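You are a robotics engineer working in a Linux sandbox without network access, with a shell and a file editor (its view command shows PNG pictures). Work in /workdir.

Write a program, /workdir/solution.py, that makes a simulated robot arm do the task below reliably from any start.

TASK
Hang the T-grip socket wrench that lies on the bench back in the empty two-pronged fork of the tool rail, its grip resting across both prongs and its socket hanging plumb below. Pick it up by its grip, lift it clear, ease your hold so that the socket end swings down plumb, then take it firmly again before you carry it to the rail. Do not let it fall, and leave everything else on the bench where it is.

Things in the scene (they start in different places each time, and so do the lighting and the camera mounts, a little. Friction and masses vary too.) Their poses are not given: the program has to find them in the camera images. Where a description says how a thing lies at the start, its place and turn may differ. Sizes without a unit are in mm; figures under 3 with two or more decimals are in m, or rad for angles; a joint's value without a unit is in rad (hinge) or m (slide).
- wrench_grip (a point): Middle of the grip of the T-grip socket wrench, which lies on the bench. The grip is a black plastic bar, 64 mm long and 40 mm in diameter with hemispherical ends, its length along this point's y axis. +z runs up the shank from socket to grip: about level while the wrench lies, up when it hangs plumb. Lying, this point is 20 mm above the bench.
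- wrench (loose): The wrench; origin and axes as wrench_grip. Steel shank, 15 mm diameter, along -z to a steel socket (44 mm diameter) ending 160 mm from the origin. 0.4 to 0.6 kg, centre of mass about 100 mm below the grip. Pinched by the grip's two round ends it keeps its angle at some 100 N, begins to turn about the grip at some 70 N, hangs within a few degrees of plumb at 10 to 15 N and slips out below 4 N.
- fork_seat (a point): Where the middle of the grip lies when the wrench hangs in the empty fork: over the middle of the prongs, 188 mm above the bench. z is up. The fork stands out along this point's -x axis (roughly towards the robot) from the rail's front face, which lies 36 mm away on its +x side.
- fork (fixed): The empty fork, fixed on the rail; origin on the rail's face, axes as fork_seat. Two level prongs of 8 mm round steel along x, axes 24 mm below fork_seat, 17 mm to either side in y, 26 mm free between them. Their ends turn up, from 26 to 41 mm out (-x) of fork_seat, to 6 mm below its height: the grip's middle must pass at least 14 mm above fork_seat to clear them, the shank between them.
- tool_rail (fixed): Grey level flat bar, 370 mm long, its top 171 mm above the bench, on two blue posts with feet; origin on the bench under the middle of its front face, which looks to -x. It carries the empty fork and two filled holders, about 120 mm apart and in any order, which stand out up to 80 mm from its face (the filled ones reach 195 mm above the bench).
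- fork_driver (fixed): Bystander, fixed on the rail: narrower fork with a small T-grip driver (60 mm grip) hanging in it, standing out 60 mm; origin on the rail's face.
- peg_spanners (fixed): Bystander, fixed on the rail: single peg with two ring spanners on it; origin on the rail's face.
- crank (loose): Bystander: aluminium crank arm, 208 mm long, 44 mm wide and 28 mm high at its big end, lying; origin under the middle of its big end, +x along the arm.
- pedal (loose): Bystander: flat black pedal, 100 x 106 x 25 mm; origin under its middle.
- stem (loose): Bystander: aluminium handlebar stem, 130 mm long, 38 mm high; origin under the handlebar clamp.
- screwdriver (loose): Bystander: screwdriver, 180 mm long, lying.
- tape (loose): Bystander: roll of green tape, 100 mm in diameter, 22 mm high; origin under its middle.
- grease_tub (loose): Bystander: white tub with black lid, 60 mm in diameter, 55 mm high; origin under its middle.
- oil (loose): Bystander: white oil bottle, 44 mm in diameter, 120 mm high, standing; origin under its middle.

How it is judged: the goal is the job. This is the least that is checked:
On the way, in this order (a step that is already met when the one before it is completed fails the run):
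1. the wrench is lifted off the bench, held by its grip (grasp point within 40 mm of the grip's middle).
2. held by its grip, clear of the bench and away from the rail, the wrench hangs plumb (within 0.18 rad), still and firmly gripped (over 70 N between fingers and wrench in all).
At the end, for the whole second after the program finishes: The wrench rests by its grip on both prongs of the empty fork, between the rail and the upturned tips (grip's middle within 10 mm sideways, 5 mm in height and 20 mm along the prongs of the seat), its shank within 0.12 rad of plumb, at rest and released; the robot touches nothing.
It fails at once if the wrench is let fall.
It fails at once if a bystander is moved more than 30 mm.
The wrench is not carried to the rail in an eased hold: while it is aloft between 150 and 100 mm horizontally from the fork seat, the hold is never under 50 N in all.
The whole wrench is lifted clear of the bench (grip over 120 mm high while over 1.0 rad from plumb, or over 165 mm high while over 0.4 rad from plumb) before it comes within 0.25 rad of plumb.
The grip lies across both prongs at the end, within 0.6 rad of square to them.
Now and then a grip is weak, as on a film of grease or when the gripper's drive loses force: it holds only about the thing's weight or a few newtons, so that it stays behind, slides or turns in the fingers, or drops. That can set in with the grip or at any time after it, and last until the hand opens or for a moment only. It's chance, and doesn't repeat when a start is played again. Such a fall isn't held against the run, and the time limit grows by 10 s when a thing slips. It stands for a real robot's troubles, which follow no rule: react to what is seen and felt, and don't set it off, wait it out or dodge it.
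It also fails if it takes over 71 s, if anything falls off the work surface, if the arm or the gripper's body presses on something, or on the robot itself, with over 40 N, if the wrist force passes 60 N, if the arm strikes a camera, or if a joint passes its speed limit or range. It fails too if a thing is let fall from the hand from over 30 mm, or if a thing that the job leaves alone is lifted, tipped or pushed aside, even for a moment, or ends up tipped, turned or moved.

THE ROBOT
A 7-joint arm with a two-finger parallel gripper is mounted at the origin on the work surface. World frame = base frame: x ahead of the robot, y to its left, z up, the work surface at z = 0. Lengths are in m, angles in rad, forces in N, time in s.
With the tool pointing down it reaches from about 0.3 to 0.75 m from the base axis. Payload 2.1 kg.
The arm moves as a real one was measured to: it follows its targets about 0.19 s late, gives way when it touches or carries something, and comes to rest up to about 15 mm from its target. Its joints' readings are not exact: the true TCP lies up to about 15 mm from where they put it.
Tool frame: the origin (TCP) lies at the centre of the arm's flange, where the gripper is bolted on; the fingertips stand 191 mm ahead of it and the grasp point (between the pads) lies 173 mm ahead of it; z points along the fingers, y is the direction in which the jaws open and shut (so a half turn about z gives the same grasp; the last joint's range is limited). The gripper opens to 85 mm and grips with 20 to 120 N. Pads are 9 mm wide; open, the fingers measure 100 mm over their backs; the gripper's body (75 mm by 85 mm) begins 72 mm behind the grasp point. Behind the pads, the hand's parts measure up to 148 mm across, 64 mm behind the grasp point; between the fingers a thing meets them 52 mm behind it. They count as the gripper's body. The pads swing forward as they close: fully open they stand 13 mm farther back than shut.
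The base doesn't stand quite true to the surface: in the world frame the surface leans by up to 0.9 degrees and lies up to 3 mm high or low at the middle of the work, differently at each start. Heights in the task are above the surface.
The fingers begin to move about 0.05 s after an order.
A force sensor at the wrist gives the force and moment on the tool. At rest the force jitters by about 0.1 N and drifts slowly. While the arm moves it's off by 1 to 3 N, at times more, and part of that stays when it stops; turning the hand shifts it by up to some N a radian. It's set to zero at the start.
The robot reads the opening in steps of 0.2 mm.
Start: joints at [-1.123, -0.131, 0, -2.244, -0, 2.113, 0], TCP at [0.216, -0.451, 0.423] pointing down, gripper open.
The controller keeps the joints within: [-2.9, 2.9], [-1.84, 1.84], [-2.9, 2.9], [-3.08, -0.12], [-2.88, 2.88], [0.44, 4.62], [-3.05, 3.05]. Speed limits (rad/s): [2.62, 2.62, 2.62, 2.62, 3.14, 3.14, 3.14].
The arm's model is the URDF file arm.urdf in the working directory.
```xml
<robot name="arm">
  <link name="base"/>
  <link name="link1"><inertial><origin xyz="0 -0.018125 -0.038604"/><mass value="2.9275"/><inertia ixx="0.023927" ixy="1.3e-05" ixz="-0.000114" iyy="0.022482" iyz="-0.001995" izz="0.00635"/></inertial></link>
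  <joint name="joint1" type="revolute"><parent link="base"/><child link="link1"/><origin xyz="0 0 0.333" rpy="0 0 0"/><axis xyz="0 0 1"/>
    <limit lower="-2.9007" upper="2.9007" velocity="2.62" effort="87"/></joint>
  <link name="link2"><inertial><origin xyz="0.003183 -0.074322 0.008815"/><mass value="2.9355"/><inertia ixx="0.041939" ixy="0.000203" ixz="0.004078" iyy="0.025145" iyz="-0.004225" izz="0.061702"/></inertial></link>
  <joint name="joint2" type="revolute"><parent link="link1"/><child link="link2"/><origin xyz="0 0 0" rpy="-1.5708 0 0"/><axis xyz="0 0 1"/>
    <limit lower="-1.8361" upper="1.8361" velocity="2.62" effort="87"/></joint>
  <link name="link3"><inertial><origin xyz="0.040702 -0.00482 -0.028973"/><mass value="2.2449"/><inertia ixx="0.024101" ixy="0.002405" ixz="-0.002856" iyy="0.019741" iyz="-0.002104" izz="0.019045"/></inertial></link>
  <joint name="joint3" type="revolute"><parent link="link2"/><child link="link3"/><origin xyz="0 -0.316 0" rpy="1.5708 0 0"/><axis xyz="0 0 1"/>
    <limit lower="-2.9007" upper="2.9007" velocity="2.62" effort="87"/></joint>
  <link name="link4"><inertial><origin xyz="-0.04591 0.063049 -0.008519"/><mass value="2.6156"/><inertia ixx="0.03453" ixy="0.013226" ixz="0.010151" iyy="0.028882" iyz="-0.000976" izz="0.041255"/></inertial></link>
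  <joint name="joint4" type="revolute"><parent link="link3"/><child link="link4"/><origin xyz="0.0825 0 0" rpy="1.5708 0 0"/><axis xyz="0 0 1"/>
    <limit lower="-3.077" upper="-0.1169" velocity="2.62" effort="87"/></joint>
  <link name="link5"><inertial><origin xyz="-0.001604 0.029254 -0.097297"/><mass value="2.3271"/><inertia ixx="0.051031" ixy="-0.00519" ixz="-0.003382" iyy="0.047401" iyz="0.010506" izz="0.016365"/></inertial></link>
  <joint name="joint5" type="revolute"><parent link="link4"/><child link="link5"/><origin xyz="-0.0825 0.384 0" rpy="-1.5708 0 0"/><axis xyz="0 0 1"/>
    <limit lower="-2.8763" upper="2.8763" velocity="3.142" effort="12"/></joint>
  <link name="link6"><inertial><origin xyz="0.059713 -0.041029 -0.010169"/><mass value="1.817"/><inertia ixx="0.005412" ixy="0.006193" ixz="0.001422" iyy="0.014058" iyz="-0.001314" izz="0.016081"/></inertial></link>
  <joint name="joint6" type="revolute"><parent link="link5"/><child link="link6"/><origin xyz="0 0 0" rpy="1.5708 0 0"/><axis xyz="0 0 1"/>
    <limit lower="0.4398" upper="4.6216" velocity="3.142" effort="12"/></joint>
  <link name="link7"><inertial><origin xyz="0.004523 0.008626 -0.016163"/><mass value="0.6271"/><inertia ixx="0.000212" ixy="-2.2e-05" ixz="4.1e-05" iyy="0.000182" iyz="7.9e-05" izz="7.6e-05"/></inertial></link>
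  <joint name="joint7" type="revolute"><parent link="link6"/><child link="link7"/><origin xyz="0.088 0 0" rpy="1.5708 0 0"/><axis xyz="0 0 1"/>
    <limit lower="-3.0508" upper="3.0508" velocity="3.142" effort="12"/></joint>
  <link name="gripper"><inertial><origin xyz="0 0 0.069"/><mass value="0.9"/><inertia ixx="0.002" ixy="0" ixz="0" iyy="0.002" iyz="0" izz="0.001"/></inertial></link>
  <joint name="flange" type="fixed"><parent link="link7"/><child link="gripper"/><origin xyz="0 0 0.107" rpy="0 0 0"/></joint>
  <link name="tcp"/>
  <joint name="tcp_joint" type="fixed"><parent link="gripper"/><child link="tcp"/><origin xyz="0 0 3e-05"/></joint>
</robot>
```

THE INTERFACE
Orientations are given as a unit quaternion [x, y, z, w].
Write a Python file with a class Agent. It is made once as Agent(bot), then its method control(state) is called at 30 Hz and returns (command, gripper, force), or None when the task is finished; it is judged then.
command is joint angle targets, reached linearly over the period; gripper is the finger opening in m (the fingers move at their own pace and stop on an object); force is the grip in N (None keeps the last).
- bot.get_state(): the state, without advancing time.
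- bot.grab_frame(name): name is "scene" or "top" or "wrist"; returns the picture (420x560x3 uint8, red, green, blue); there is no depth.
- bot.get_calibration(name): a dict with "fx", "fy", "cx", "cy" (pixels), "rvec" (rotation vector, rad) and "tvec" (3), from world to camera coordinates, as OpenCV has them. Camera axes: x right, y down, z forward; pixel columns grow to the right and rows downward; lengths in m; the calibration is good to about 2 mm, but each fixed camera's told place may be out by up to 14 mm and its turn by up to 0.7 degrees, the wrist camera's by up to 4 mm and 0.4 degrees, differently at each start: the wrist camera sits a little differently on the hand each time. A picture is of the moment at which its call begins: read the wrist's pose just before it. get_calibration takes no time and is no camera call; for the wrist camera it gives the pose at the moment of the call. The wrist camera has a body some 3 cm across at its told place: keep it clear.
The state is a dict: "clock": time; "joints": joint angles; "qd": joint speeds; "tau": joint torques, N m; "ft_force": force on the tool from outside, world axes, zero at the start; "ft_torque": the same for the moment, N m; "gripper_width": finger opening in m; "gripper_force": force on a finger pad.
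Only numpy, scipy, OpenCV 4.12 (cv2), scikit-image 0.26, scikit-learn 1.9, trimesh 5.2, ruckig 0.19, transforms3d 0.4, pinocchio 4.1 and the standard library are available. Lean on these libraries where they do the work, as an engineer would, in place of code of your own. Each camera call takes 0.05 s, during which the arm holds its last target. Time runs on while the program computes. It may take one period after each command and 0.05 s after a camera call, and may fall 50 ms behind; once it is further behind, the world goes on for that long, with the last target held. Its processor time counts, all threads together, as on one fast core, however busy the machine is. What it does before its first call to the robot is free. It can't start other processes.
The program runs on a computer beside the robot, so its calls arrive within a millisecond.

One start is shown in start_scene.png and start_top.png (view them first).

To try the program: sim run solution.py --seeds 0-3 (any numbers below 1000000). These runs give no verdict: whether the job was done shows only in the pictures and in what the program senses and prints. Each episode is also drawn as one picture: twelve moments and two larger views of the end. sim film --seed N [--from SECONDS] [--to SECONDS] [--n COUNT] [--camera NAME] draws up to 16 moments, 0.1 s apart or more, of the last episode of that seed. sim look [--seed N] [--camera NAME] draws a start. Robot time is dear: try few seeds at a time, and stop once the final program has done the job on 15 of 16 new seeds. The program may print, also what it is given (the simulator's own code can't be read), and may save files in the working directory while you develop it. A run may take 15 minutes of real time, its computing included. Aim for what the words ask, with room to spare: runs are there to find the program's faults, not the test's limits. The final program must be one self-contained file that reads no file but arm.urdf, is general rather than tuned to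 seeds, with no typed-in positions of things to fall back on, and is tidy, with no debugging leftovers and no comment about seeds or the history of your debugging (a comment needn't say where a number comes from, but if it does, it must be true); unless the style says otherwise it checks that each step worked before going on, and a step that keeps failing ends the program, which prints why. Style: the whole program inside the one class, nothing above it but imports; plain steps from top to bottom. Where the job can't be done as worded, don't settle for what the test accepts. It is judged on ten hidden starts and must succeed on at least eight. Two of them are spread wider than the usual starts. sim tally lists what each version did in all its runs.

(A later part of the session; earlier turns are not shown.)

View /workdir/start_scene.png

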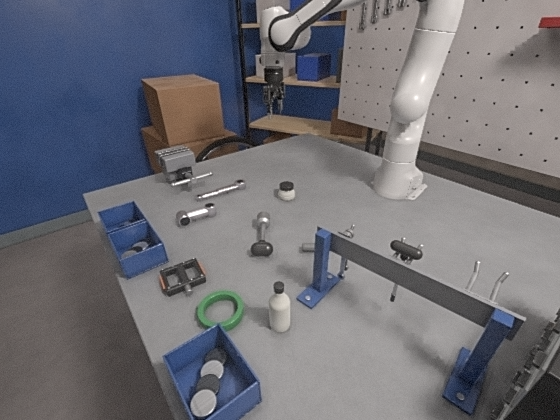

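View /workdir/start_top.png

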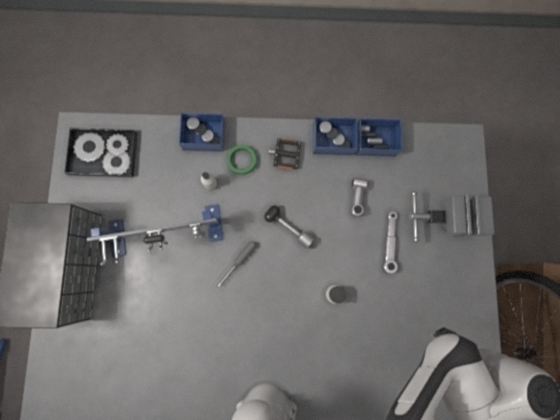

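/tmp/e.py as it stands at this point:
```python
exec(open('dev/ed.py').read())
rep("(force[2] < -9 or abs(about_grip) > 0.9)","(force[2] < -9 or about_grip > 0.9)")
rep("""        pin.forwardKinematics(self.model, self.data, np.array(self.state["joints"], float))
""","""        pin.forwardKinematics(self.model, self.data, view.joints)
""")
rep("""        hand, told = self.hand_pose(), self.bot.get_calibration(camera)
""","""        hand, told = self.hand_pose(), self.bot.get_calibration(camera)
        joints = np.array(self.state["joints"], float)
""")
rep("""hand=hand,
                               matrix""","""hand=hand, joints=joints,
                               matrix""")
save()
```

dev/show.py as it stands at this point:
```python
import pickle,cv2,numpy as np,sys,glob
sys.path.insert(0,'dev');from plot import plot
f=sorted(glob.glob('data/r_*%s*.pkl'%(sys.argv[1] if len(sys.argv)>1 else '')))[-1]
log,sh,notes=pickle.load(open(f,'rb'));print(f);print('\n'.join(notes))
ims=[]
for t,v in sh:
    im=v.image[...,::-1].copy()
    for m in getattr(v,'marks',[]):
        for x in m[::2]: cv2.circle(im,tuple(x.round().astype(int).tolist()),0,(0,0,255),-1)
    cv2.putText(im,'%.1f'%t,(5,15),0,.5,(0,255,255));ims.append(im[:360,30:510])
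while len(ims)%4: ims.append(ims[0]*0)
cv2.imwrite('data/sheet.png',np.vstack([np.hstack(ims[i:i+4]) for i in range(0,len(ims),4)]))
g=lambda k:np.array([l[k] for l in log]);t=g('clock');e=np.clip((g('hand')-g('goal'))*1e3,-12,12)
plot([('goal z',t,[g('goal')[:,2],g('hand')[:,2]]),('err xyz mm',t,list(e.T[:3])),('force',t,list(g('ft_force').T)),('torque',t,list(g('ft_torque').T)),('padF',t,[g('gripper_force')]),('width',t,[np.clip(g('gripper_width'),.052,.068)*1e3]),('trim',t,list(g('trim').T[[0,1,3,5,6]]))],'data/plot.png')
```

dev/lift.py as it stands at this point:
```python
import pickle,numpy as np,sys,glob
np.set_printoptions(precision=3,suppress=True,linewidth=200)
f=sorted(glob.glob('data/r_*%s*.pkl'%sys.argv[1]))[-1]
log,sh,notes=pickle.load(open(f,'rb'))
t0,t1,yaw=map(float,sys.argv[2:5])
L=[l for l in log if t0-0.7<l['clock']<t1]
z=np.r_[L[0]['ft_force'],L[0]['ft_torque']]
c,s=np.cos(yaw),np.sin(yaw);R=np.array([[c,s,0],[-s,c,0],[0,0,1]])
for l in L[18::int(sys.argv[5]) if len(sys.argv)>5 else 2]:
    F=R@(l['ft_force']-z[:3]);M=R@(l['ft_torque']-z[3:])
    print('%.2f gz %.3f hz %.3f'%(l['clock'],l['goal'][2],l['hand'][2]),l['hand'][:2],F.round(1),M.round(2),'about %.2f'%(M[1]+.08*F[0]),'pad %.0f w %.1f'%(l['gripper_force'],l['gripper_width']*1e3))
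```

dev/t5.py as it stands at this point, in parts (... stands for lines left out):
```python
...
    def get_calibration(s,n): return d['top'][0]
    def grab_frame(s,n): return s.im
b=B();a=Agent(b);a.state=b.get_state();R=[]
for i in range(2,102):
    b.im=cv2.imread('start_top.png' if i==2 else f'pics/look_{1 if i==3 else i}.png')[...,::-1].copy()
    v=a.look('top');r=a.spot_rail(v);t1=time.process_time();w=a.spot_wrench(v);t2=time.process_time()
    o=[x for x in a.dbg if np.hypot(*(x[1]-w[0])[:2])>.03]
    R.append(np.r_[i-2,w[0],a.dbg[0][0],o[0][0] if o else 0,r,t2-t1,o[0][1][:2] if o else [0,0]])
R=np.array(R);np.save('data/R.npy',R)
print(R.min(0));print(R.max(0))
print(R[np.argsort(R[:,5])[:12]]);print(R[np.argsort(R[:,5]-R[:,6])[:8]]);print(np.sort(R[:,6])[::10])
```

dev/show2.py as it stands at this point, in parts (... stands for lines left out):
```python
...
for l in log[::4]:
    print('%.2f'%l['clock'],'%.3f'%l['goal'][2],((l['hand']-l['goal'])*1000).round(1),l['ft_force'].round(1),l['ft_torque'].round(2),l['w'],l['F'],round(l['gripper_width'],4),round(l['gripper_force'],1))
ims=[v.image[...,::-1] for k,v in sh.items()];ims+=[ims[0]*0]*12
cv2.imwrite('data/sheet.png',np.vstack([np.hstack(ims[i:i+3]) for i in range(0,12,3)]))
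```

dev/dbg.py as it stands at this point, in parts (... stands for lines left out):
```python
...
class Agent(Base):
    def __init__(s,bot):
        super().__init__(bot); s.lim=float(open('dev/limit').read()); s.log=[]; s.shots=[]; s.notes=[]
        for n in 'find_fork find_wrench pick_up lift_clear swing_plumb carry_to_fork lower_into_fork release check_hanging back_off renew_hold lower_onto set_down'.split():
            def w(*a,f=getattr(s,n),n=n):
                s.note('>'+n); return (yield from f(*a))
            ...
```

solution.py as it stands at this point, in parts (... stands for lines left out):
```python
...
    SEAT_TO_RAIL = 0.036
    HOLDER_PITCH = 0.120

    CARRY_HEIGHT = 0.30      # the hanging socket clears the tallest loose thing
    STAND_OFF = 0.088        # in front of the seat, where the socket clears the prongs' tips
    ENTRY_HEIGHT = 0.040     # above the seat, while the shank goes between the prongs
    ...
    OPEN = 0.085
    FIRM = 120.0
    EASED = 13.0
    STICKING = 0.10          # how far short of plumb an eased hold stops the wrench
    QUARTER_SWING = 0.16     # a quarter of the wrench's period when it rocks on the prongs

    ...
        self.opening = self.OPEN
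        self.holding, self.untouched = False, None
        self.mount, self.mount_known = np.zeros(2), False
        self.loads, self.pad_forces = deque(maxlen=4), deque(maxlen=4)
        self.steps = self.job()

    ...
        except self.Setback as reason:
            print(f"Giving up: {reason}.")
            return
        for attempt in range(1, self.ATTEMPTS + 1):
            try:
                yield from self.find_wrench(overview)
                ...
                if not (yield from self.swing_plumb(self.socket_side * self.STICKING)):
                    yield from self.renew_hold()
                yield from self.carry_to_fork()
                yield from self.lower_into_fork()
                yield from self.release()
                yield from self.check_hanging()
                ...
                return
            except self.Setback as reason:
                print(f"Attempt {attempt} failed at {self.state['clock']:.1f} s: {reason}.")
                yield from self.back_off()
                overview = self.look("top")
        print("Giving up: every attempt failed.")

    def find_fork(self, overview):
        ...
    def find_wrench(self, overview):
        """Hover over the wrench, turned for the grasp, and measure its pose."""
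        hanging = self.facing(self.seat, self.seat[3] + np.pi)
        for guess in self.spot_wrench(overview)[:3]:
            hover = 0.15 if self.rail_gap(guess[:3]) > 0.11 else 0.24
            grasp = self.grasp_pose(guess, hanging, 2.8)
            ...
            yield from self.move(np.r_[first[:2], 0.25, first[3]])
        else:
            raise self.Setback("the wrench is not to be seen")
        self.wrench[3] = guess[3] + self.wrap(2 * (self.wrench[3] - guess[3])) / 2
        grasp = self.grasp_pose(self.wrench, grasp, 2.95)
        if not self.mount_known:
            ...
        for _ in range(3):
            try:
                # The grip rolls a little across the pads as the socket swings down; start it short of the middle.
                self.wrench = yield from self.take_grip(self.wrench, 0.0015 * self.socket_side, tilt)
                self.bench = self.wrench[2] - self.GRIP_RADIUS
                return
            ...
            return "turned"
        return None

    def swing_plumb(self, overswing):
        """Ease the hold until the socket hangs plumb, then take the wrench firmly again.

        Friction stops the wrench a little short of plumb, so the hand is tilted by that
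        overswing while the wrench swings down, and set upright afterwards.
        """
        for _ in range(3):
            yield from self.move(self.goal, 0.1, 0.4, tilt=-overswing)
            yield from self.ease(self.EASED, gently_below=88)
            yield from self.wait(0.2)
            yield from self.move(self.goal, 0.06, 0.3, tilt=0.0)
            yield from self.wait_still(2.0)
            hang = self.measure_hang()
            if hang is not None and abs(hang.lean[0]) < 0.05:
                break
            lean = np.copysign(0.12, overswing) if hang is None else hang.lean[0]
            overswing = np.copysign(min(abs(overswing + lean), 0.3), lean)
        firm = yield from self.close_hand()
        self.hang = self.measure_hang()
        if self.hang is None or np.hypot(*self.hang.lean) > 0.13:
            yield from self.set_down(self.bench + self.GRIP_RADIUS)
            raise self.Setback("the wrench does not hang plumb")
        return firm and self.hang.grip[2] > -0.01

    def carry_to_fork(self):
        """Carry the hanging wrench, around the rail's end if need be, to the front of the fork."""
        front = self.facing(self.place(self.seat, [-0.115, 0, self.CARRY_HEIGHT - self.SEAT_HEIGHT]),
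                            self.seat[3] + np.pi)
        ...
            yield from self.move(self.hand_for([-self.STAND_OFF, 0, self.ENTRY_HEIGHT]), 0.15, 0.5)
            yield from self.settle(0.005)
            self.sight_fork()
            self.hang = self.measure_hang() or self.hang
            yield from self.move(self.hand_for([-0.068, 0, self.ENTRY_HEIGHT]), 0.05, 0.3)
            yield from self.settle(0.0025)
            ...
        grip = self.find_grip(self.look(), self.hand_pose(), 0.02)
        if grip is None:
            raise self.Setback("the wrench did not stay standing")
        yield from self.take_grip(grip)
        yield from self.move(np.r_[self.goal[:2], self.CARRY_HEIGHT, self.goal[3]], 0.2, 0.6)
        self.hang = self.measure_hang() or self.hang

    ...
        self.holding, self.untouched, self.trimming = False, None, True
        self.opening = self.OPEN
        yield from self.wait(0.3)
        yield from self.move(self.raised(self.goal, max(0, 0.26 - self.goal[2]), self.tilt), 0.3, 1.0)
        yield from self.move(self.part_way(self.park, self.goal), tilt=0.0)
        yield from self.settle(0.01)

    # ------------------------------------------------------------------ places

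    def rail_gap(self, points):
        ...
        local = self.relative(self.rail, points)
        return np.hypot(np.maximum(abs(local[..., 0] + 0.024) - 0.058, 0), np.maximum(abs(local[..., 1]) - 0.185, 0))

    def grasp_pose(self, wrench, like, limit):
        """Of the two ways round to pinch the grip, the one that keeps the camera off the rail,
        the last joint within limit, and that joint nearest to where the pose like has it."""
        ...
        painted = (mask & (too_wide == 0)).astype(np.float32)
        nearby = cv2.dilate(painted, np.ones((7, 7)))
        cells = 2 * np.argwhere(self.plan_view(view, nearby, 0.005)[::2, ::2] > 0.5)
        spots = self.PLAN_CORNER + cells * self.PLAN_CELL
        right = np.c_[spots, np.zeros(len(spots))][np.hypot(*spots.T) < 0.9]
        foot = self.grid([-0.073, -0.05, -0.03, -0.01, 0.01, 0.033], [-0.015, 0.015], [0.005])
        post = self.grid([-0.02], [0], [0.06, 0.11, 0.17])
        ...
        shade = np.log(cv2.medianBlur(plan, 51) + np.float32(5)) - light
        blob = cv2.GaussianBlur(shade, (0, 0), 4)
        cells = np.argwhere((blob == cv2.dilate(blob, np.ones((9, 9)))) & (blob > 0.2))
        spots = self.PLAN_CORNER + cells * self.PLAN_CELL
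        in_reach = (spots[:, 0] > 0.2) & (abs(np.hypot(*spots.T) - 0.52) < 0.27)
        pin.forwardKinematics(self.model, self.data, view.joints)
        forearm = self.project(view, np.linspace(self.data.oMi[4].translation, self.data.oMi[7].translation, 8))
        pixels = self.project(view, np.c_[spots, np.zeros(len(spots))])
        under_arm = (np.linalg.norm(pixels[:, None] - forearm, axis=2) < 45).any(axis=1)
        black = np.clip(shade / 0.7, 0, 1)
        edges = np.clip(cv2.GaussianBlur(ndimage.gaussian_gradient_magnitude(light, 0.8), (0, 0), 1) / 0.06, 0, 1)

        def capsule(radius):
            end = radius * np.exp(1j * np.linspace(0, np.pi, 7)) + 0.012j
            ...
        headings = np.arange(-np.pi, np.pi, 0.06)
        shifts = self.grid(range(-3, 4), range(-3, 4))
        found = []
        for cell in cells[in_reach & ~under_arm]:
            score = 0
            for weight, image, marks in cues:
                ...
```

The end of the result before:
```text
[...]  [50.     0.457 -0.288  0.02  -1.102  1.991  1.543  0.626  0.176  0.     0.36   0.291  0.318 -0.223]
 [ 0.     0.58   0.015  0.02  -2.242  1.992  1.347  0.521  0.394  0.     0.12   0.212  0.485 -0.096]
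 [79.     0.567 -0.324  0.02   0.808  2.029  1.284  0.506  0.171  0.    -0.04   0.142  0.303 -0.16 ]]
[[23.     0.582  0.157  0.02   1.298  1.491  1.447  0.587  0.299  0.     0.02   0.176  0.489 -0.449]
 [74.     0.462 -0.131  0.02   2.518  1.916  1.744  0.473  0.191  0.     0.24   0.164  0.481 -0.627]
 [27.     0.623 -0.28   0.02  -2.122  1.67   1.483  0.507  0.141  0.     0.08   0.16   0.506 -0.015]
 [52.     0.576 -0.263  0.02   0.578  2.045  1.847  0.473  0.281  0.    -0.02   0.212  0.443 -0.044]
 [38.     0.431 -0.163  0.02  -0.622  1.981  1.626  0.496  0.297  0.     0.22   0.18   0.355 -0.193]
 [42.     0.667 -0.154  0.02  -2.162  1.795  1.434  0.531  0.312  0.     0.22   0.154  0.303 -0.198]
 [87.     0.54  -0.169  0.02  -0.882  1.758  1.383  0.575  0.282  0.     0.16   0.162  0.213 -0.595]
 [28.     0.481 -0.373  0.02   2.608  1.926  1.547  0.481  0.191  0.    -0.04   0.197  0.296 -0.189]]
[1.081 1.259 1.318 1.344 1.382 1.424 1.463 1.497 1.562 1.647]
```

```bash
cd /workdir && cat > /tmp/e.py <<'E'
exec(open('dev/ed.py').read())
between("        for guess in self.spot_wrench(overview)[:3]:","        self.wrench[3] = guess[3]","""        for guess in self.spot_wrench(overview)[:4]:
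            grasp = self.grasp_pose(guess, hanging, 2.8)
            first = grasp if self.mount_known else self.facing(grasp, grasp[3] + np.pi)
            yield from self.move(np.r_[first[:2], self.TRAVEL_HEIGHT, first[3]])
            yield from self.settle(0.03, 0.3)
            grip = self.find_grip(self.look(), guess, 0.045)
            if grip is not None:
                break
        else:
            raise self.Setback("the wrench is not to be seen")
        hover = 0.15 if self.rail_gap(grip[:3]) > 0.11 else 0.24
        view = yield from self.look_from(self.facing(grip, first[3]), hover)
        self.wrench = self.find_grip(view, np.r_[grip[:2], guess[2:]], 0.018)
        if self.wrench is None:
            raise self.Setback("the grip was lost from sight")
""")
rep("""    CARRY_HEIGHT = 0.30 ""","""    TRAVEL_HEIGHT = 0.27     # the fingertips clear everything on the bench
    CARRY_HEIGHT = 0.30 """)
rep("max(0, 0.26 - self.goal[2])","max(0, self.TRAVEL_HEIGHT - self.goal[2])")
rep("(spots[:, 0] > 0.2) &","(spots[:, 0] > 0.22) &")
rep("STICKING = 0.10 ","STICKING = 0.125")
rep("0.0015 * self.socket_side","0.002 * self.socket_side")
save()
E
python /tmp/e.py; grep -n "STICKING =" solution.py
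cat > dev/t6.py <<'E'
exec(open('dev/t5.py').read().split("for i in range")[0])
R=np.load('data/R.npy');ims=[]
for i in range(2,102):
    b.im=cv2.imread('start_top.png' if i==2 else f'pics/look_{1 if i==3 else i}.png')[...,::-1].copy()
    v=a.look('top');P=a.plan_view(v,v.image,0.02);c=((R[i-2,1:3]-a.PLAN_CORNER)/a.PLAN_CELL).astype(int)
    im=np.ascontiguousarray(P[c[0]-75:c[0]+75,c[1]-75:c[1]+75,::-1]);cv2.circle(im,(75,75),30,(0,0,255),1);cv2.putText(im,str(i-2),(2,12),0,.45,(0,255,255));ims.append(im)
cv2.imwrite('data/sheet.png',np.vstack([np.hstack(ims[i:i+10]) for i in range(0,100,10)]))
for n in ('scene','top'):
    t=d[n][0];print(-cv2.Rodrigues(np.array(t['rvec']))[0].T@t['tvec'])
E
python dev/t6.py
```

View /workdir/data/sheet.png

```text
45:    STICKING = 0.125         # how far short of plumb an eased hold stops the wrench
[0.94  0.509 0.521]
[0.397 0.024 1.277]
```

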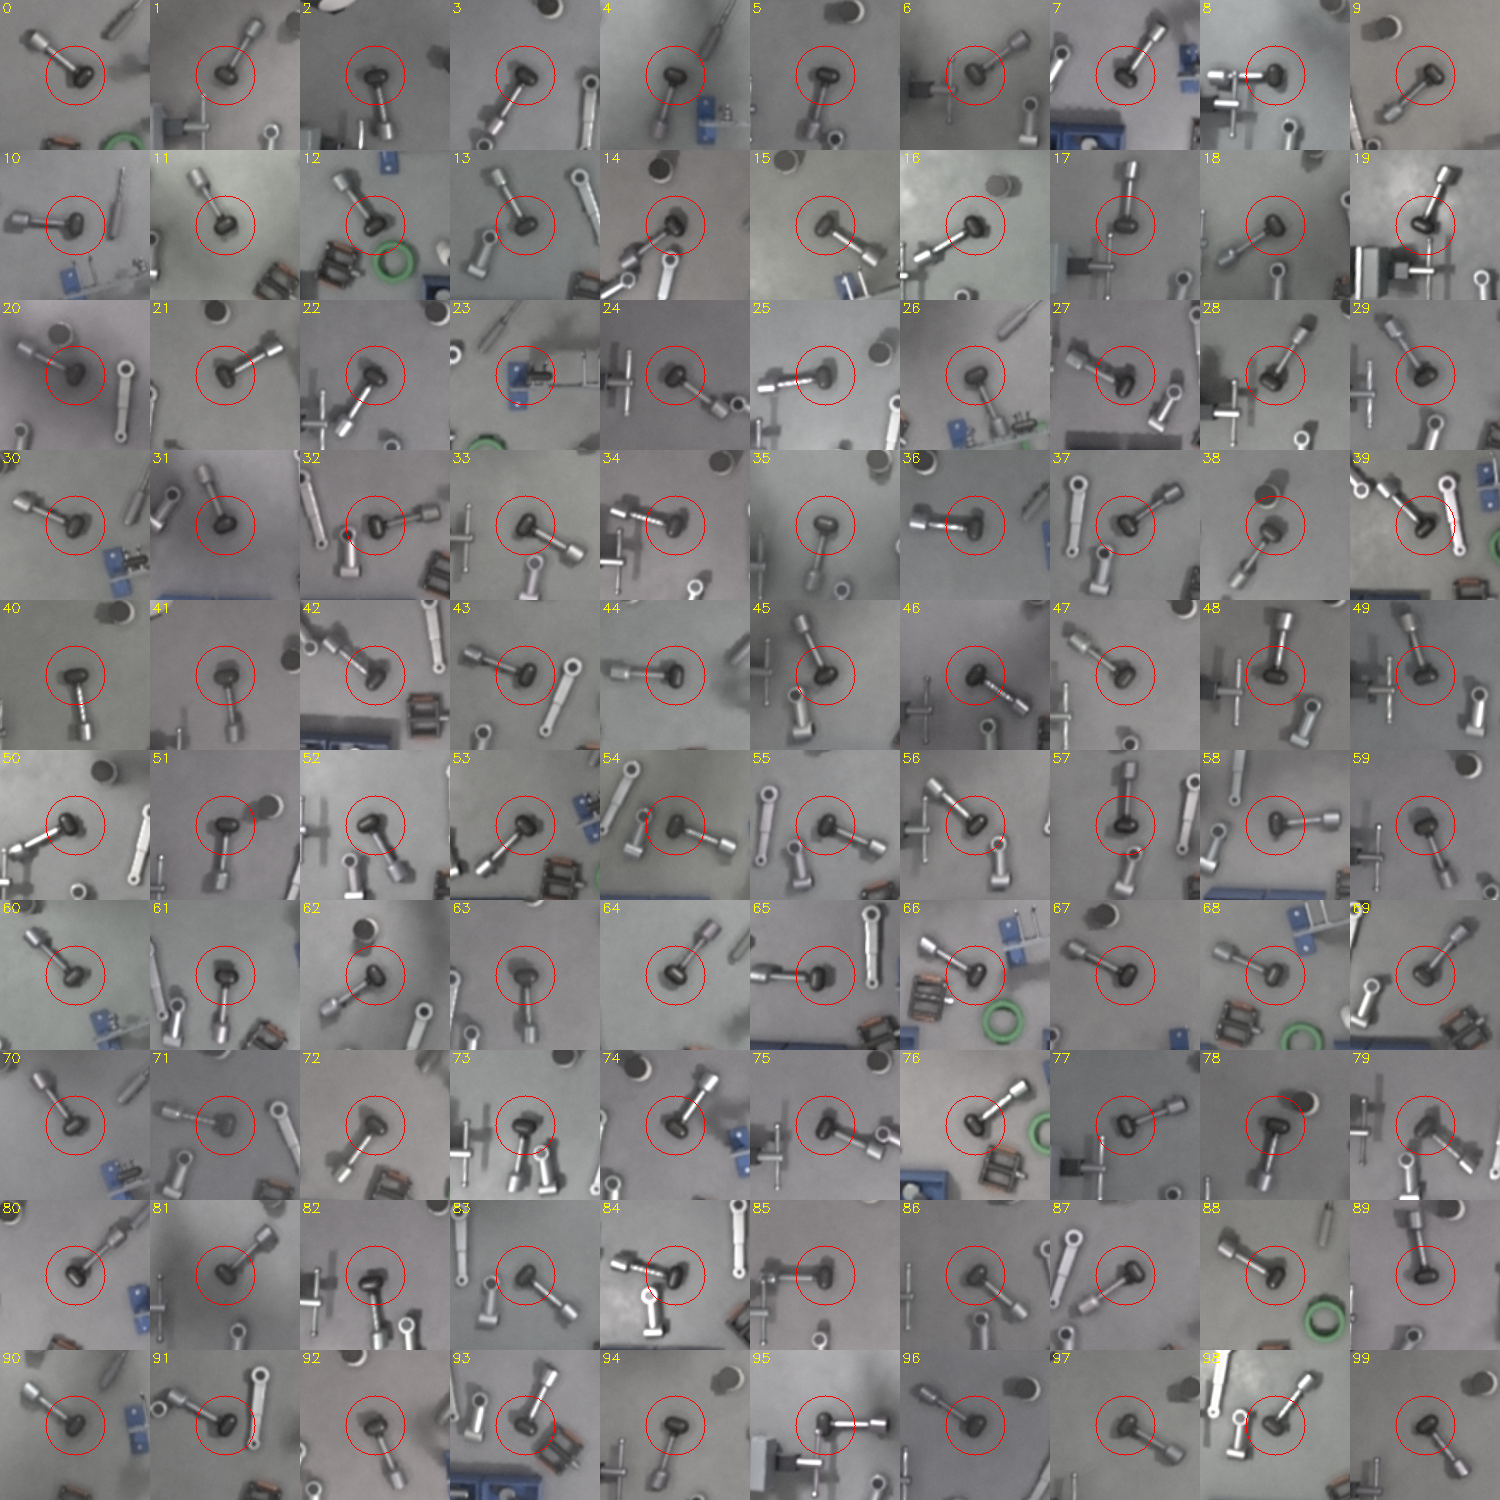

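```bash
cd /workdir && cat > /tmp/e.py <<'E'
exec(open('dev/ed.py').read())
between("        for attempt in range(1, self.ATTEMPTS + 1):","                yield from self.lower_into_fork()","""        upright = None
        for attempt in range(1, self.ATTEMPTS + 1):
            try:
                if upright is None:
                    yield from self.find_wrench(overview)
                    yield from self.pick_up()
                    yield from self.lift_clear(self.room_map(overview))
                    yield from self.swing_plumb()
                else:
                    yield from self.take_upright(upright)
                if not self.at_fork():
                    yield from self.carry_to_fork()
""")
rep("""                yield from self.back_off()
                overview = self.look("top")
""","""                upright = yield from self.back_off()
                if upright is None:
                    overview = yield from self.look_from_top()
""")
rep("def swing_plumb(self, overswing):","def swing_plumb(self):")
rep("""        so the hand is tilted by that
""" if 0 else """Friction stops the wrench a little short of plumb, so the hand is tilted by that
        overswing while the wrench swings down, and set upright afterwards.
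        \"\"\"
""","""Friction stops the wrench a little short of plumb, so the hand is tilted by that
        much while the wrench swings down, and set upright afterwards.
        \"\"\"
        overswing = self.socket_side * self.STICKING
""")
between("        self.hang = self.measure_hang()\n        if self.hang is None","    def carry_to_fork","""        hang = self.measure_hang()
        if hang is None or np.hypot(*hang.lean) > 0.13:
            yield from self.set_down(self.bench + self.GRIP_RADIUS)
            raise self.Setback("the wrench does not hang plumb")
        self.hang = hang
        if not firm or hang.grip[2] < -0.01:
            yield from self.renew_hold()

""")
between("""        yield from self.take_grip(grip)
        yield from self.move(np.r_[self.goal[:2], self.CARRY""","    # ------------------------------------------------------------------ places","""        yield from self.take_upright(grip)

    def take_upright(self, grip):
        \"\"\"Take the standing or hanging wrench by its grip and raise it, no higher than the fork allows.\"\"\"
        yield from self.take_grip(grip)
        height = self.seat[2] + self.ENTRY_HEIGHT if self.at_fork() else self.CARRY_HEIGHT
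        yield from self.move(np.r_[self.goal[:2], height, self.goal[3]], 0.15, 0.5)
        yield from self.wait(0.9)
        self.hang = self.measure_hang() or self.hang

    def back_off(self):
        \"\"\"Open and raise the hand. Returns the grip's pose if the wrench stands or hangs below it, else None.\"\"\"
        self.holding, self.untouched, self.trimming = False, None, True
        self.opening = self.OPEN
        yield from self.wait(0.3)
        yield from self.move(self.raised(self.goal, max(0, self.TRAVEL_HEIGHT - self.goal[2]), self.tilt), 0.3, 1.0)
        yield from self.move(self.goal, 0.2, 1.0, tilt=0.0)
        yield from self.wait(0.6)
        view = self.look()
        for height in (self.bench + self.WRENCH_LENGTH, self.seat[2]):
            grip = self.find_grip(view, np.r_[view.hand[:2], height, view.hand[3]], 0.045)
            if grip is not None:
                return grip
        return None

    def look_from_top(self):
        \"\"\"Take the arm out of the top camera's way and get its picture.\"\"\"
        yield from self.move(self.part_way(self.park, self.goal))
        yield from self.settle(0.01)
        return self.look("top")

""")
rep("""    def grasp_pose(self""","""    def at_fork(self):
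        \"\"\"Whether the hand is over the fork or just in front of it.\"\"\"
        return np.linalg.norm((self.goal - self.seat)[:2]) < 0.1

    def grasp_pose(self""")
rep("""        self.loads, self.pad""","""        self.bench, self.hang = 0.0, SimpleNamespace(grip=np.zeros(3), lean=np.zeros(2))
        self.loads, self.pad""")
rep("""        black = np.clip(shade""","""        sighted = view.eye + (np.c_[spots, np.zeros(len(spots))] - view.eye) * (1 - self.SEAT_HEIGHT / view.eye[2])
        on_rail = self.rail_gap(sighted) == 0
        black = np.clip(shade""")
rep("cells[in_reach & ~under_arm]","cells[in_reach & ~under_arm & ~on_rail]")
rep("""        spots = self.PLAN_CORNER + cells * self.PLAN_CELL
        in_reach = (spots[:, 0] > 0.22) & (abs(np.hypot(*spots.T) - 0.52) < 0.27)""","""        spots = np.c_[self.PLAN_CORNER + cells * self.PLAN_CELL, np.zeros(len(cells))]
        in_reach = (spots[:, 0] > 0.22) & (abs(np.linalg.norm(spots, axis=1) - 0.52) < 0.27)""")
rep("""        pixels = self.project(view, np.c_[spots, np.zeros(len(spots))])
        under_arm = (np.linalg.norm(pixels[:, None] - forearm, axis=2) < 45).any(axis=1)
        sighted = view.eye + (np.c_[spots, np.zeros(len(spots))] - view.eye) * (1 - self.SEAT_HEIGHT / view.eye[2])
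        on_rail = self.rail_gap(sighted) == 0
""","""        under_arm = (np.linalg.norm(self.project(view, spots)[:, None] - forearm, axis=2) < 45).any(axis=1)
        on_rail = self.rail_gap(spots + (view.eye - spots) * self.SEAT_HEIGHT / view.eye[2]) == 0
""")
save()
E
python /tmp/e.py; sed -i 's/r=a.spot_rail(v);/r=a.rail=a.spot_rail(v);/' dev/t5.py; cp data/R.npy data/R0.npy; python dev/t5.py | head -6; python -c "
import numpy as np;a=np.load('data/R.npy');b=np.load('data/R0.npy');print(a[abs(a-b)[:,1:5].max(1)>.01].round(3))"
sed -i "s/back_off renew_hold/back_off take_upright renew_hold/" dev/dbg.py; echo 80 > dev/limit
sim run dev/dbg.py --seeds 8,26,23,95
```

```text
[ 0.     0.392 -0.457  0.02  -3.242  1.447  0.947  0.448  0.094  0.    -0.06   0.087  0.233 -0.627]
[99.     0.715  0.073  0.02   3.088  2.704  1.847  0.705  0.394  0.     0.4    0.26   0.77   0.659]
[[23.     0.489 -0.449  0.02   0.638  1.447  1.334  0.587  0.299  0.     0.02   0.164  0.348 -0.23 ]
 [27.     0.623 -0.28   0.02  -2.122  1.67   1.474  0.507  0.141  0.     0.08   0.141  0.382 -0.174]
 [87.     0.54  -0.169  0.02  -0.882  1.758  1.194  0.575  0.282  0.     0.16   0.188  0.321 -0.18 ]
 [42.     0.667 -0.154  0.02  -2.162  1.795  1.434  0.531  0.312  0.     0.22   0.15   0.303 -0.198]
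[[ 2.300e+01  4.890e-01 -4.490e-01  2.000e-02  6.380e-01  1.447e+00
   1.334e+00  5.870e-01  2.990e-01  0.000e+00  2.000e-02  1.640e-01
   3.480e-01 -2.300e-01]]
seed 8: ran (60.26 s, 1.51 s of it while the program computed)
  peaks (forces smoothed over 0.04 s; joint_speed as a share of its limit): {'wrist_N': 14.93, 'joint_speed': 0.6}
  printed:
    16.1 took [ 1.3 -0.5 -2.3] side 1.0 mount [-3.8  2.8] w57.5
    The wrench is caught under something: drawing it out.
    Attempt 1 failed at 22.1 s: the wrench turned in the fingers as it was lifted.
    34.1 took [1.1 0.2 1.7] side 1.0 mount [-3.8  2.8] w57.9
    42.0 hang (array([-2.2, -0.1, -1.9]), array([0.083, 0.021])) F12 w62.8
    45.4 hang (array([-2.4, -0.1, -2. ]), array([-0.007,  0.028])) F12 w62.8
    45.9 hang (array([-2.5, -0.1, -3.5]), array([-0.014,  0.028])) F130 w57.5
    49.6 hang (array([-2.2, -0.1, -4. ]), array([-0.007,  0.041])) F130 w57.5
    rocking 0.0113
    on seat [-1.   0.2 -2.3] 0.061
    The wrench hangs in the fork after 58.9 s.
    TAG 1799220460_1939
seed 26: ran (40.9 s, 1.77 s of it while the program computed)
  peaks (forces smoothed over 0.04 s; joint_speed as a share of its limit): {'wrist_N': 8.82, 'joint_speed': 0.6}
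  printed:
    12.8 took [ 1.6 -0.7 -0.7] side 1.0 mount [-5.6  3.5] w57.5
    22.5 hang (array([-3.3,  1.1, -2.9]), array([0.069, 0.   ])) F14 w62.6
    25.2 hang (array([-3.3,  1.1, -3.2]), array([0.021, 0.   ])) F14 w62.6
    25.8 hang (array([-3.3,  1. , -5. ]), array([0.014, 0.   ])) F129 w57.1
    29.4 hang (array([-3.1,  0.9, -5.1]), array([ 0.021, -0.028])) F129 w57.1
    rocking 0.0113
    on seat [-2.  -0.1 -5.7] -0.051
    The wrench hangs in the fork after 38.8 s.
    TAG 1799220446_0056
seed 23: stopped at 71.00 s: out of time (71.0 s, 3.05 s of it while the program computed)
  peaks (forces smoothed over 0.04 s; joint_speed as a share of its limit): {'wrist_N': 21.84, 'joint_speed': 0.66}
  printed:
    16.5 took [ 2.4  1.3 -0.9] side 1.0 mount [-3.9  1.1] w57.1
    The wrench is caught under something: drawing it out.
    Attempt 1 failed at 20.5 s: the wrench slipped out of the fingers.
    34.4 took [ 1.7 -0.6 -2.5] side 1.0 mount [-3.9  1.1] w56.7
    Attempt 2 failed at 38.7 s: the wrench slipped out of the fingers.
    53.4 took [ 2.3 -0.   0.6] side 1.0 mount [-3.9  1.1] w57.3
    Attempt 3 failed at 60.5 s: the wrench slipped out of the fingers.
seed 95: stopped at 71.00 s: out of time (71.0 s, 2.43 s of it while the program computed)
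  peaks (forces smoothed over 0.04 s; joint_speed as a share of its limit): {'wrist_N': 23.63, 'joint_speed': 0.6}
  printed:
    The hand met something beside the grip: leaning away.
    The hand met something beside the grip: leaning away.
    24.4 took [ 1.5 -0.8 -0.4] side 1.0 mount [-3.4  5.7] w58.5
    Attempt 1 failed at 28.3 s: the wrench turned in the fingers as it was lifted.
    43.2 took [ 2.1 -0.2  1.1] side 1.0 mount [-3.4  5.7] w57.5
    Attempt 2 failed at 47.8 s: the wrench slipped out of the fingers.
    60.6 took [-1.2  0.3 -1.5] side -1.0 mount [-3.4  5.7] w57.9
    68.0 hang (array([-2.8,  0.8, -3.3]), array([-0.048,  0.028])) F12 w62.8
    68.5 hang (array([-2.7,  0.7, -5.3]), array([-0.055,  0.028])) F129 w57.5
seed 8 drawn, picture: /workdir/pics/film_19_8.png
seed 23 drawn, picture: /workdir/pics/film_19_23.png
seed 26 drawn, picture: /workdir/pics/film_19_26.png
seed 95 drawn, picture: /workdir/pics/film_19_95.png
4 run
```

View /workdir/pics/film_19_23.png

View /workdir/pics/film_19_95.png

```bash
cd /workdir && python dev/show.py 1799220460 | head -30; python dev/lift.py 1799220460 16.1 22.3 -1.518 3; sim tally | tail -2
```

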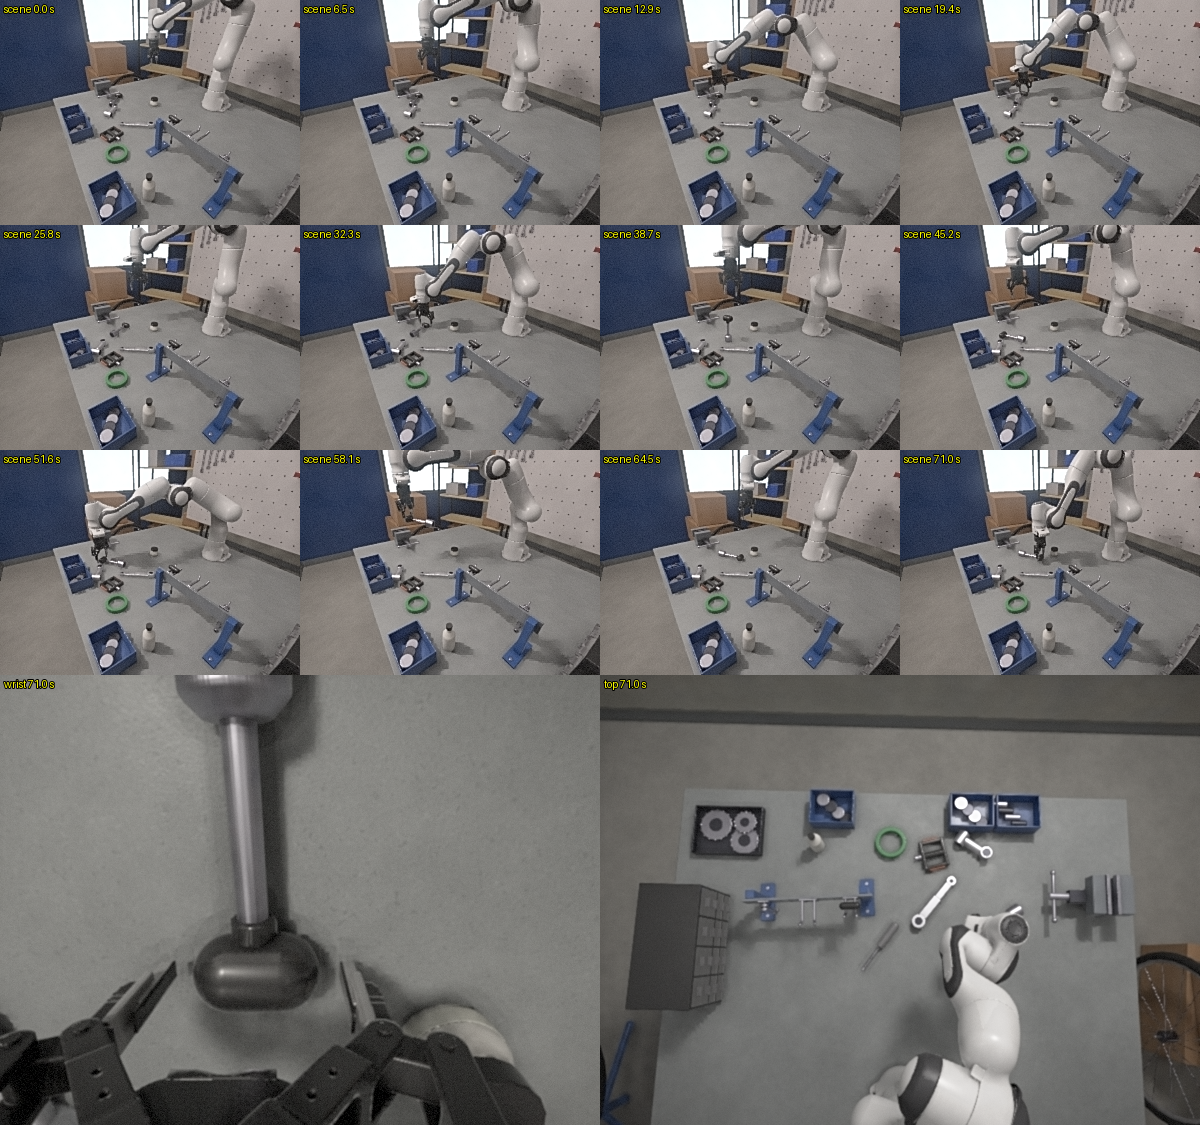

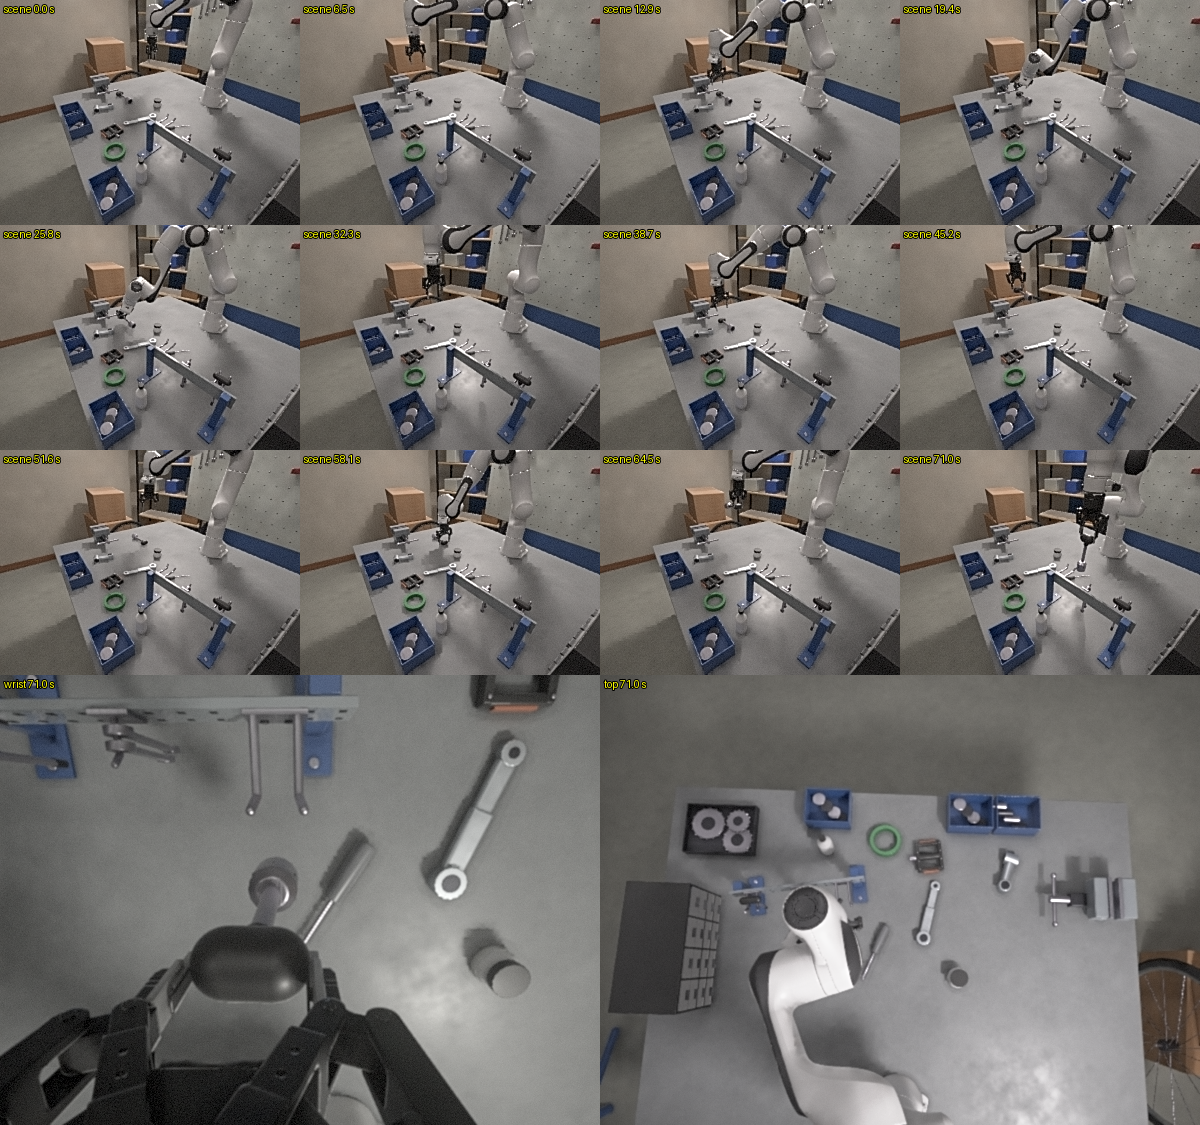

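```text
data/r_1799220460_1939.pkl
  0.0 >find_fork
  2.8 guess fork_outline 0.42
  2.8 fit fork_outline [0.4807 0.0994 0.195  0.2951] q0.71 inhand [ -83.1  119.7 -112.9] 0.001 
  2.8 >find_wrench
  5.8 guess grip_outline 0.58
  5.8 fit grip_outline [ 0.5327 -0.3883  0.0222 -1.5218] q0.93 inhand [   2.1  -15.9 -243.6] 0.029 
  7.7 guess grip_outline 0.60
  7.7 fit grip_outline [ 0.5322 -0.3865  0.0223 -1.5164] q0.95 inhand [  -1.     0.3 -117.7] 0.045 
 10.1 fit grip_outline [ 0.5294 -0.3904  0.0224 -1.5347] q0.97 inhand [   6.2   -4.4 -127.6] -0.031 [-3.787   2.8188]
 10.1 >pick_up
 12.0 fit grip_outline [ 0.5294 -0.389   0.0256 -1.5308] q1.00 inhand [  1.1   3.  -42.2] 0.015 
 14.2 fit grip_outline [ 0.5292 -0.3887  0.0265 -1.5198] q0.97 inhand [ 1.  -0.7 -0.3] 0.012 
 15.4 fit grip_outline [ 0.5293 -0.3888  0.0264 -1.5114] q0.98 inhand [ 1.3 -0.5 -2.3] 0.008 
 16.1 >lift_clear
 20.3 >set_down
 20.3 >lower_onto
 22.1 >back_off
 24.3 guess grip_outline 0.24
 24.3 fit grip_outline [ 0.526  -0.2762  0.1087 -1.0897] q0.67 inhand [ -28.9    5.3 -166.4] 0.430 
 24.3 guess grip_outline 0.19
 24.3 fit grip_outline [ 0.5371 -0.275   0.2021 -2.4804] q0.33 inhand [-29.4  16.5 -72.9] -0.961 
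 25.9 >find_wrench
 27.4 guess grip_outline 0.63
 27.4 fit grip_outline [ 0.5142 -0.3026  0.0194 -1.5069] q1.00 inhand [  15.3    1.5 -252.1] 0.006 
 29.2 guess grip_outline 0.63
 29.2 fit grip_outline [ 0.5134 -0.3012  0.0229 -1.5245] q1.00 inhand [   1.2    1.1 -117.3] -0.013 
 29.2 >pick_up
 31.1 fit grip_outline [ 0.5129 -0.3005  0.0243 -1.5206] q0.98 inhand [  0.3  -3.8 -48.4] 0.005 
 33.5 fit grip_outline [ 0.5129 -0.2997  0.0261 -1.5088] q0.93 inhand [1.1 0.2 1.7] 0.012 
16.08 gz 0.029 hz 0.031 [ 0.53  -0.387] [ 0.9  0.3 -1.4] [ 0.03 -0.11  0.02] about -0.04 pad 128 w 57.5
16.18 gz 0.030 hz 0.031 [ 0.53  -0.387] [ 0.7  0.3 -1.3] [ 0.04 -0.13  0.02] about -0.08 pad 128 w 57.5
16.28 gz 0.035 hz 0.031 [ 0.529 -0.387] [ 0.8  0.6 -1.2] [ 0.16 -0.12  0.06] about -0.06 pad 128 w 57.5
16.38 gz 0.043 hz 0.031 [ 0.529 -0.387] [ 0.6  0.6 -1.1] [ 0.17 -0.11  0.07] about -0.06 pad 128 w 57.5
16.48 gz 0.055 hz 0.031 [ 0.528 -0.386] [ 0.5  0.6 -1.5] [ 0.18 -0.15  0.07] about -0.11 pad 129 w 57.5
16.58 gz 0.069 hz 0.033 [ 0.527 -0.386] [ 1.1  0.2 -2.7] [ 0.14 -0.07  0.06] about 0.02 pad 128 w 57.5
16.68 gz 0.084 hz 0.039 [ 0.526 -0.385] [ 0.6 -0.  -4.3] [0.05 0.21 0.02] about 0.25 pad 128 w 57.5
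16.78 gz 0.099 hz 0.050 [ 0.526 -0.385] [-0.7 -0.5 -6.1] [-0.06  0.63 -0.04] about 0.57 pad 129 w 57.5
16.88 gz 0.114 hz 0.067 [ 0.529 -0.387] [-1.3  4.3 -9.6] [1.28 1.26 0.28] about 1.16 pad 133 w 57.3
16.98 gz 0.124 hz 0.084 [ 0.531 -0.387] [ 0.1  0.6 -9.3] [0.15 0.9  0.04] about 0.91 pad 131 w 57.3
17.08 gz 0.122 hz 0.098 [ 0.53  -0.386] [ -2.5   2.7 -17.2] [1.02 1.65 0.22] about 1.45 pad 132 w 57.1
17.18 gz 0.115 hz 0.103 [ 0.529 -0.382] [-2.8 -0.  -9.1] [ 0.05  1.54 -0.01] about 1.31 pad 132 w 57.1
17.28 gz 0.105 hz 0.101 [ 0.528 -0.381] [-1.   3.9 -6.7] [1.23 1.02 0.26] about 0.94 pad 133 w 57.1
17.38 gz 0.095 hz 0.095 [ 0.524 -0.378] [-0.4  0.4 -4. ] [ 0.06  0.39 -0.  ] about 0.36 pad 133 w 57.1
17.48 gz 0.085 hz 0.087 [ 0.52  -0.379] [ 0.2 -0.1 -2.4] [0.08 0.19 0.02] about 0.21 pad 133 w 57.1
17.58 gz 0.075 hz 0.080 [ 0.519 -0.381] [-0.3 -0.7 -0.1] [0.03 0.04 0.  ] about 0.01 pad 133 w 57.1
17.68 gz 0.065 hz 0.074 [ 0.519 -0.382] [-0.8 -0.4  1.5] [-0.05 -0.08 -0.02] about -0.15 pad 134 w 57.1
17.78 gz 0.055 hz 0.068 [ 0.519 -0.383] [-1.4 -0.3  2.7] [-0.13 -0.2  -0.06] about -0.31 pad 134 w 57.1
17.88 gz 0.045 hz 0.061 [ 0.52  -0.384] [-1.6 -0.8  3.7] [-0.17 -0.33 -0.09] about -0.46 pad 134 w 57.1
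17.98 gz 0.038 hz 0.054 [ 0.521 -0.384] [-1.4 -0.4  4.6] [-0.21 -0.4  -0.09] about -0.51 pad 134 w 57.1
18.08 gz 0.036 hz 0.047 [ 0.522 -0.385] [-1.   0.   3.9] [ 0.04 -0.39  0.1 ] about -0.47 pad 133 w 57.1
18.18 gz 0.035 hz 0.041 [ 0.524 -0.386] [-1.2 -0.9  4.1] [-0.26 -0.45 -0.16] about -0.54 pad 132 w 57.1
18.28 gz 0.035 hz 0.038 [ 0.526 -0.387] [-0.9 -0.7  3.4] [-0.26 -0.48 -0.14] about -0.56 pad 131 w 57.1
18.38 gz 0.035 hz 0.038 [ 0.527 -0.387] [ 0.7 -1.3  3.3] [-0.42 -0.91 -0.2 ] about -0.86 pad 131 w 57.1
18.48 gz 0.035 hz 0.038 [ 0.528 -0.387] [ 1.2 -1.7  3.3] [-0.45 -0.88 -0.21] about -0.78 pad 131 w 57.1
18.58 gz 0.035 hz 0.039 [ 0.53  -0.386] [ 1.3 -1.2  3.1] [-0.38 -1.02 -0.17] about -0.91 pad 131 w 57.1
18.68 gz 0.035 hz 0.039 [ 0.533 -0.382] [ 1.9 -0.5  2.8] [-0.23 -1.12 -0.13] about -0.97 pad 131 w 57.1
18.78 gz 0.035 hz 0.039 [ 0.535 -0.376] [2.3 0.1 2.7] [-0.12 -1.16 -0.06] about -0.97 pad 131 w 57.1
18.88 gz 0.035 hz 0.038 [ 0.537 -0.368] [2.  0.3 2.6] [-0.06 -1.14 -0.04] about -0.98 pad 131 w 57.1
18.98 gz 0.035 hz 0.038 [ 0.539 -0.359] [ 1.8 -0.2  3.2] [-0.02 -1.12 -0.03] about -0.98 pad 131 w 57.1
19.08 gz 0.035 hz 0.038 [ 0.539 -0.35 ] [ 1.6 -0.   3. ] [ 0.   -1.09 -0.01] about -0.96 pad 131 w 57.1
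19.18 gz 0.035 hz 0.038 [ 0.539 -0.342] [ 1.8 -0.2  2.5] [ 0.03 -1.09  0.  ] about -0.94 pad 131 w 57.1
19.28 gz 0.035 hz 0.039 [ 0.538 -0.334] [1.5 0.2 2.4] [ 0.04 -1.06  0.01] about -0.94 pad 131 w 57.1
19.38 gz 0.035 hz 0.039 [ 0.538 -0.326] [1.4 0.9 2.8] [ 0.04 -1.02  0.  ] about -0.91 pad 131 w 57.1
19.48 gz 0.035 hz 0.039 [ 0.537 -0.318] [1.  0.2 2.6] [ 0.05 -0.97  0.02] about -0.89 pad 131 w 57.1
19.58 gz 0.035 hz 0.040 [ 0.536 -0.313] [0.9 0.1 1.9] [ 0.08 -0.93  0.02] about -0.86 pad 131 w 57.1
19.68 gz 0.036 hz 0.041 [ 0.535 -0.31 ] [0.8 0.4 2.4] [ 0.19 -0.88  0.09] about -0.82 pad 131 w 57.1
19.78 gz 0.040 hz 0.041 [ 0.534 -0.309] [1.1 1.  2.2] [ 0.35 -0.8   0.18] about -0.71 pad 131 w 57.1
19.88 gz 0.047 hz 0.041 [ 0.532 -0.308] [0.9 1.2 2.6] [ 0.39 -0.83  0.17] about -0.75 pad 130 w 57.1
19.98 gz 0.057 hz 0.040 [ 0.53  -0.306] [0.9 1.2 1.7] [ 0.35 -0.84  0.17] about -0.76 pad 131 w 57.1
20.08 gz 0.071 hz 0.043 [ 0.528 -0.305] [0.5 1.  1.2] [ 0.29 -0.76  0.14] about -0.71 pad 130 w 57.1
20.18 gz 0.086 hz 0.050 [ 0.526 -0.305] [ 1.   1.  -0.4] [ 0.19 -0.51  0.09] about -0.43 pad 130 w 57.1
20.28 gz 0.101 hz 0.061 [ 0.526 -0.305] [ 0.5 -0.4 -2.7] [-0.01 -0.02  0.  ] about 0.02 pad 130 w 57.1
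20.38 gz 0.100 hz 0.076 [ 0.525 -0.306] [ 0.8  0.  -4.9] [0.06 0.55 0.01] about 0.62 pad 129 w 57.1
20.48 gz 0.098 hz 0.090 [ 0.524 -0.306] [-1.  -0.2 -4.2] [0.23 0.84 0.07] about 0.76 pad 129 w 57.1
20.58 gz 0.092 hz 0.095 [ 0.524 -0.306] [-1.3  0.9 -3.6] [0.21 1.09 0.05] about 0.99 pad 129 w 57.1
20.68 gz 0.086 hz 0.091 [ 0.521 -0.304] [ 0.1  0.4 -3.4] [0.1  0.34 0.01] about 0.35 pad 129 w 57.1
20.78 gz 0.080 hz 0.081 [ 0.515 -0.301] [ 0.  -0.1 -4.8] [ 0.04  0.41 -0.  ] about 0.42 pad 129 w 57.1
20.88 gz 0.074 hz 0.071 [ 0.51  -0.298] [-0.6 -0.3 -2.8] [0.05 0.29 0.02] about 0.24 pad 129 w 57.1
20.98 gz 0.068 hz 0.065 [ 0.51  -0.298] [ 0.1 -0.7 -1.3] [-0.05  0.11 -0.05] about 0.12 pad 130 w 57.1
21.08 gz 0.062 hz 0.061 [ 0.511 -0.298] [-0.6 -0.6 -0.4] [-0.11  0.01 -0.07] about -0.04 pad 130 w 57.1
21.18 gz 0.056 hz 0.058 [ 0.512 -0.299] [-0.1 -0.6  0.3] [-0.12 -0.04 -0.06] about -0.05 pad 130 w 57.1
21.28 gz 0.052 hz 0.055 [ 0.512 -0.299] [-0.4 -0.3  1.1] [-0.14 -0.09 -0.07] about -0.12 pad 130 w 57.1
21.38 gz 0.052 hz 0.051 [ 0.513 -0.3  ] [-0.8 -0.7  1.4] [-0.19 -0.2  -0.09] about -0.26 pad 130 w 57.1
21.48 gz 0.052 hz 0.048 [ 0.514 -0.3  ] [-0.7 -0.8  1.8] [-0.17 -0.24 -0.1 ] about -0.29 pad 130 w 57.1
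21.58 gz 0.052 hz 0.047 [ 0.514 -0.3  ] [-0.6 -1.   2. ] [-0.22 -0.29 -0.12] about -0.34 pad 130 w 57.1
21.68 gz 0.052 hz 0.047 [ 0.514 -0.301] [-0.  -0.3 -0.3] [ 0.02 -0.01 -0.  ] about -0.01 pad 3 w 63.2
21.78 gz 0.052 hz 0.046 [ 0.514 -0.3  ] [ 0.5 -0.1  0.6] [ 0.02 -0.01  0.  ] about 0.03 pad 0 w 78.2
21.88 gz 0.052 hz 0.045 [ 0.513 -0.3  ] [ 0.3 -0.2  0.3] [ 0.01 -0.02  0.  ] about 0.00 pad 0 w 85.0
21.98 gz 0.052 hz 0.044 [ 0.513 -0.3  ] [ 0.5 -0.2  0.2] [ 0.03 -0.01  0.01] about 0.04 pad 0 w 85.0
22.08 gz 0.052 hz 0.044 [ 0.513 -0.3  ] [0.3 0.1 0.2] [ 0.04 -0.    0.01] about 0.02 pad 0 w 85.0
22.18 gz 0.052 hz 0.044 [ 0.513 -0.3  ] [ 0.4 -0.2  0.1] [0.03 0.   0.01] about 0.03 pad 0 w 85.0
22.28 gz 0.052 hz 0.045 [ 0.514 -0.301] [ 0.3 -0.1  0.3] [ 0.01 -0.    0.  ] about 0.02 pad 0 w 85.0
version 10, dev/dbg.py: 4 runs, on seeds 8,23,26,95; peak wrist force 24 N, highest fall 175 mm, largest shift of a thing to be left alone 153 mm
The program as it stands hasn't run.
```

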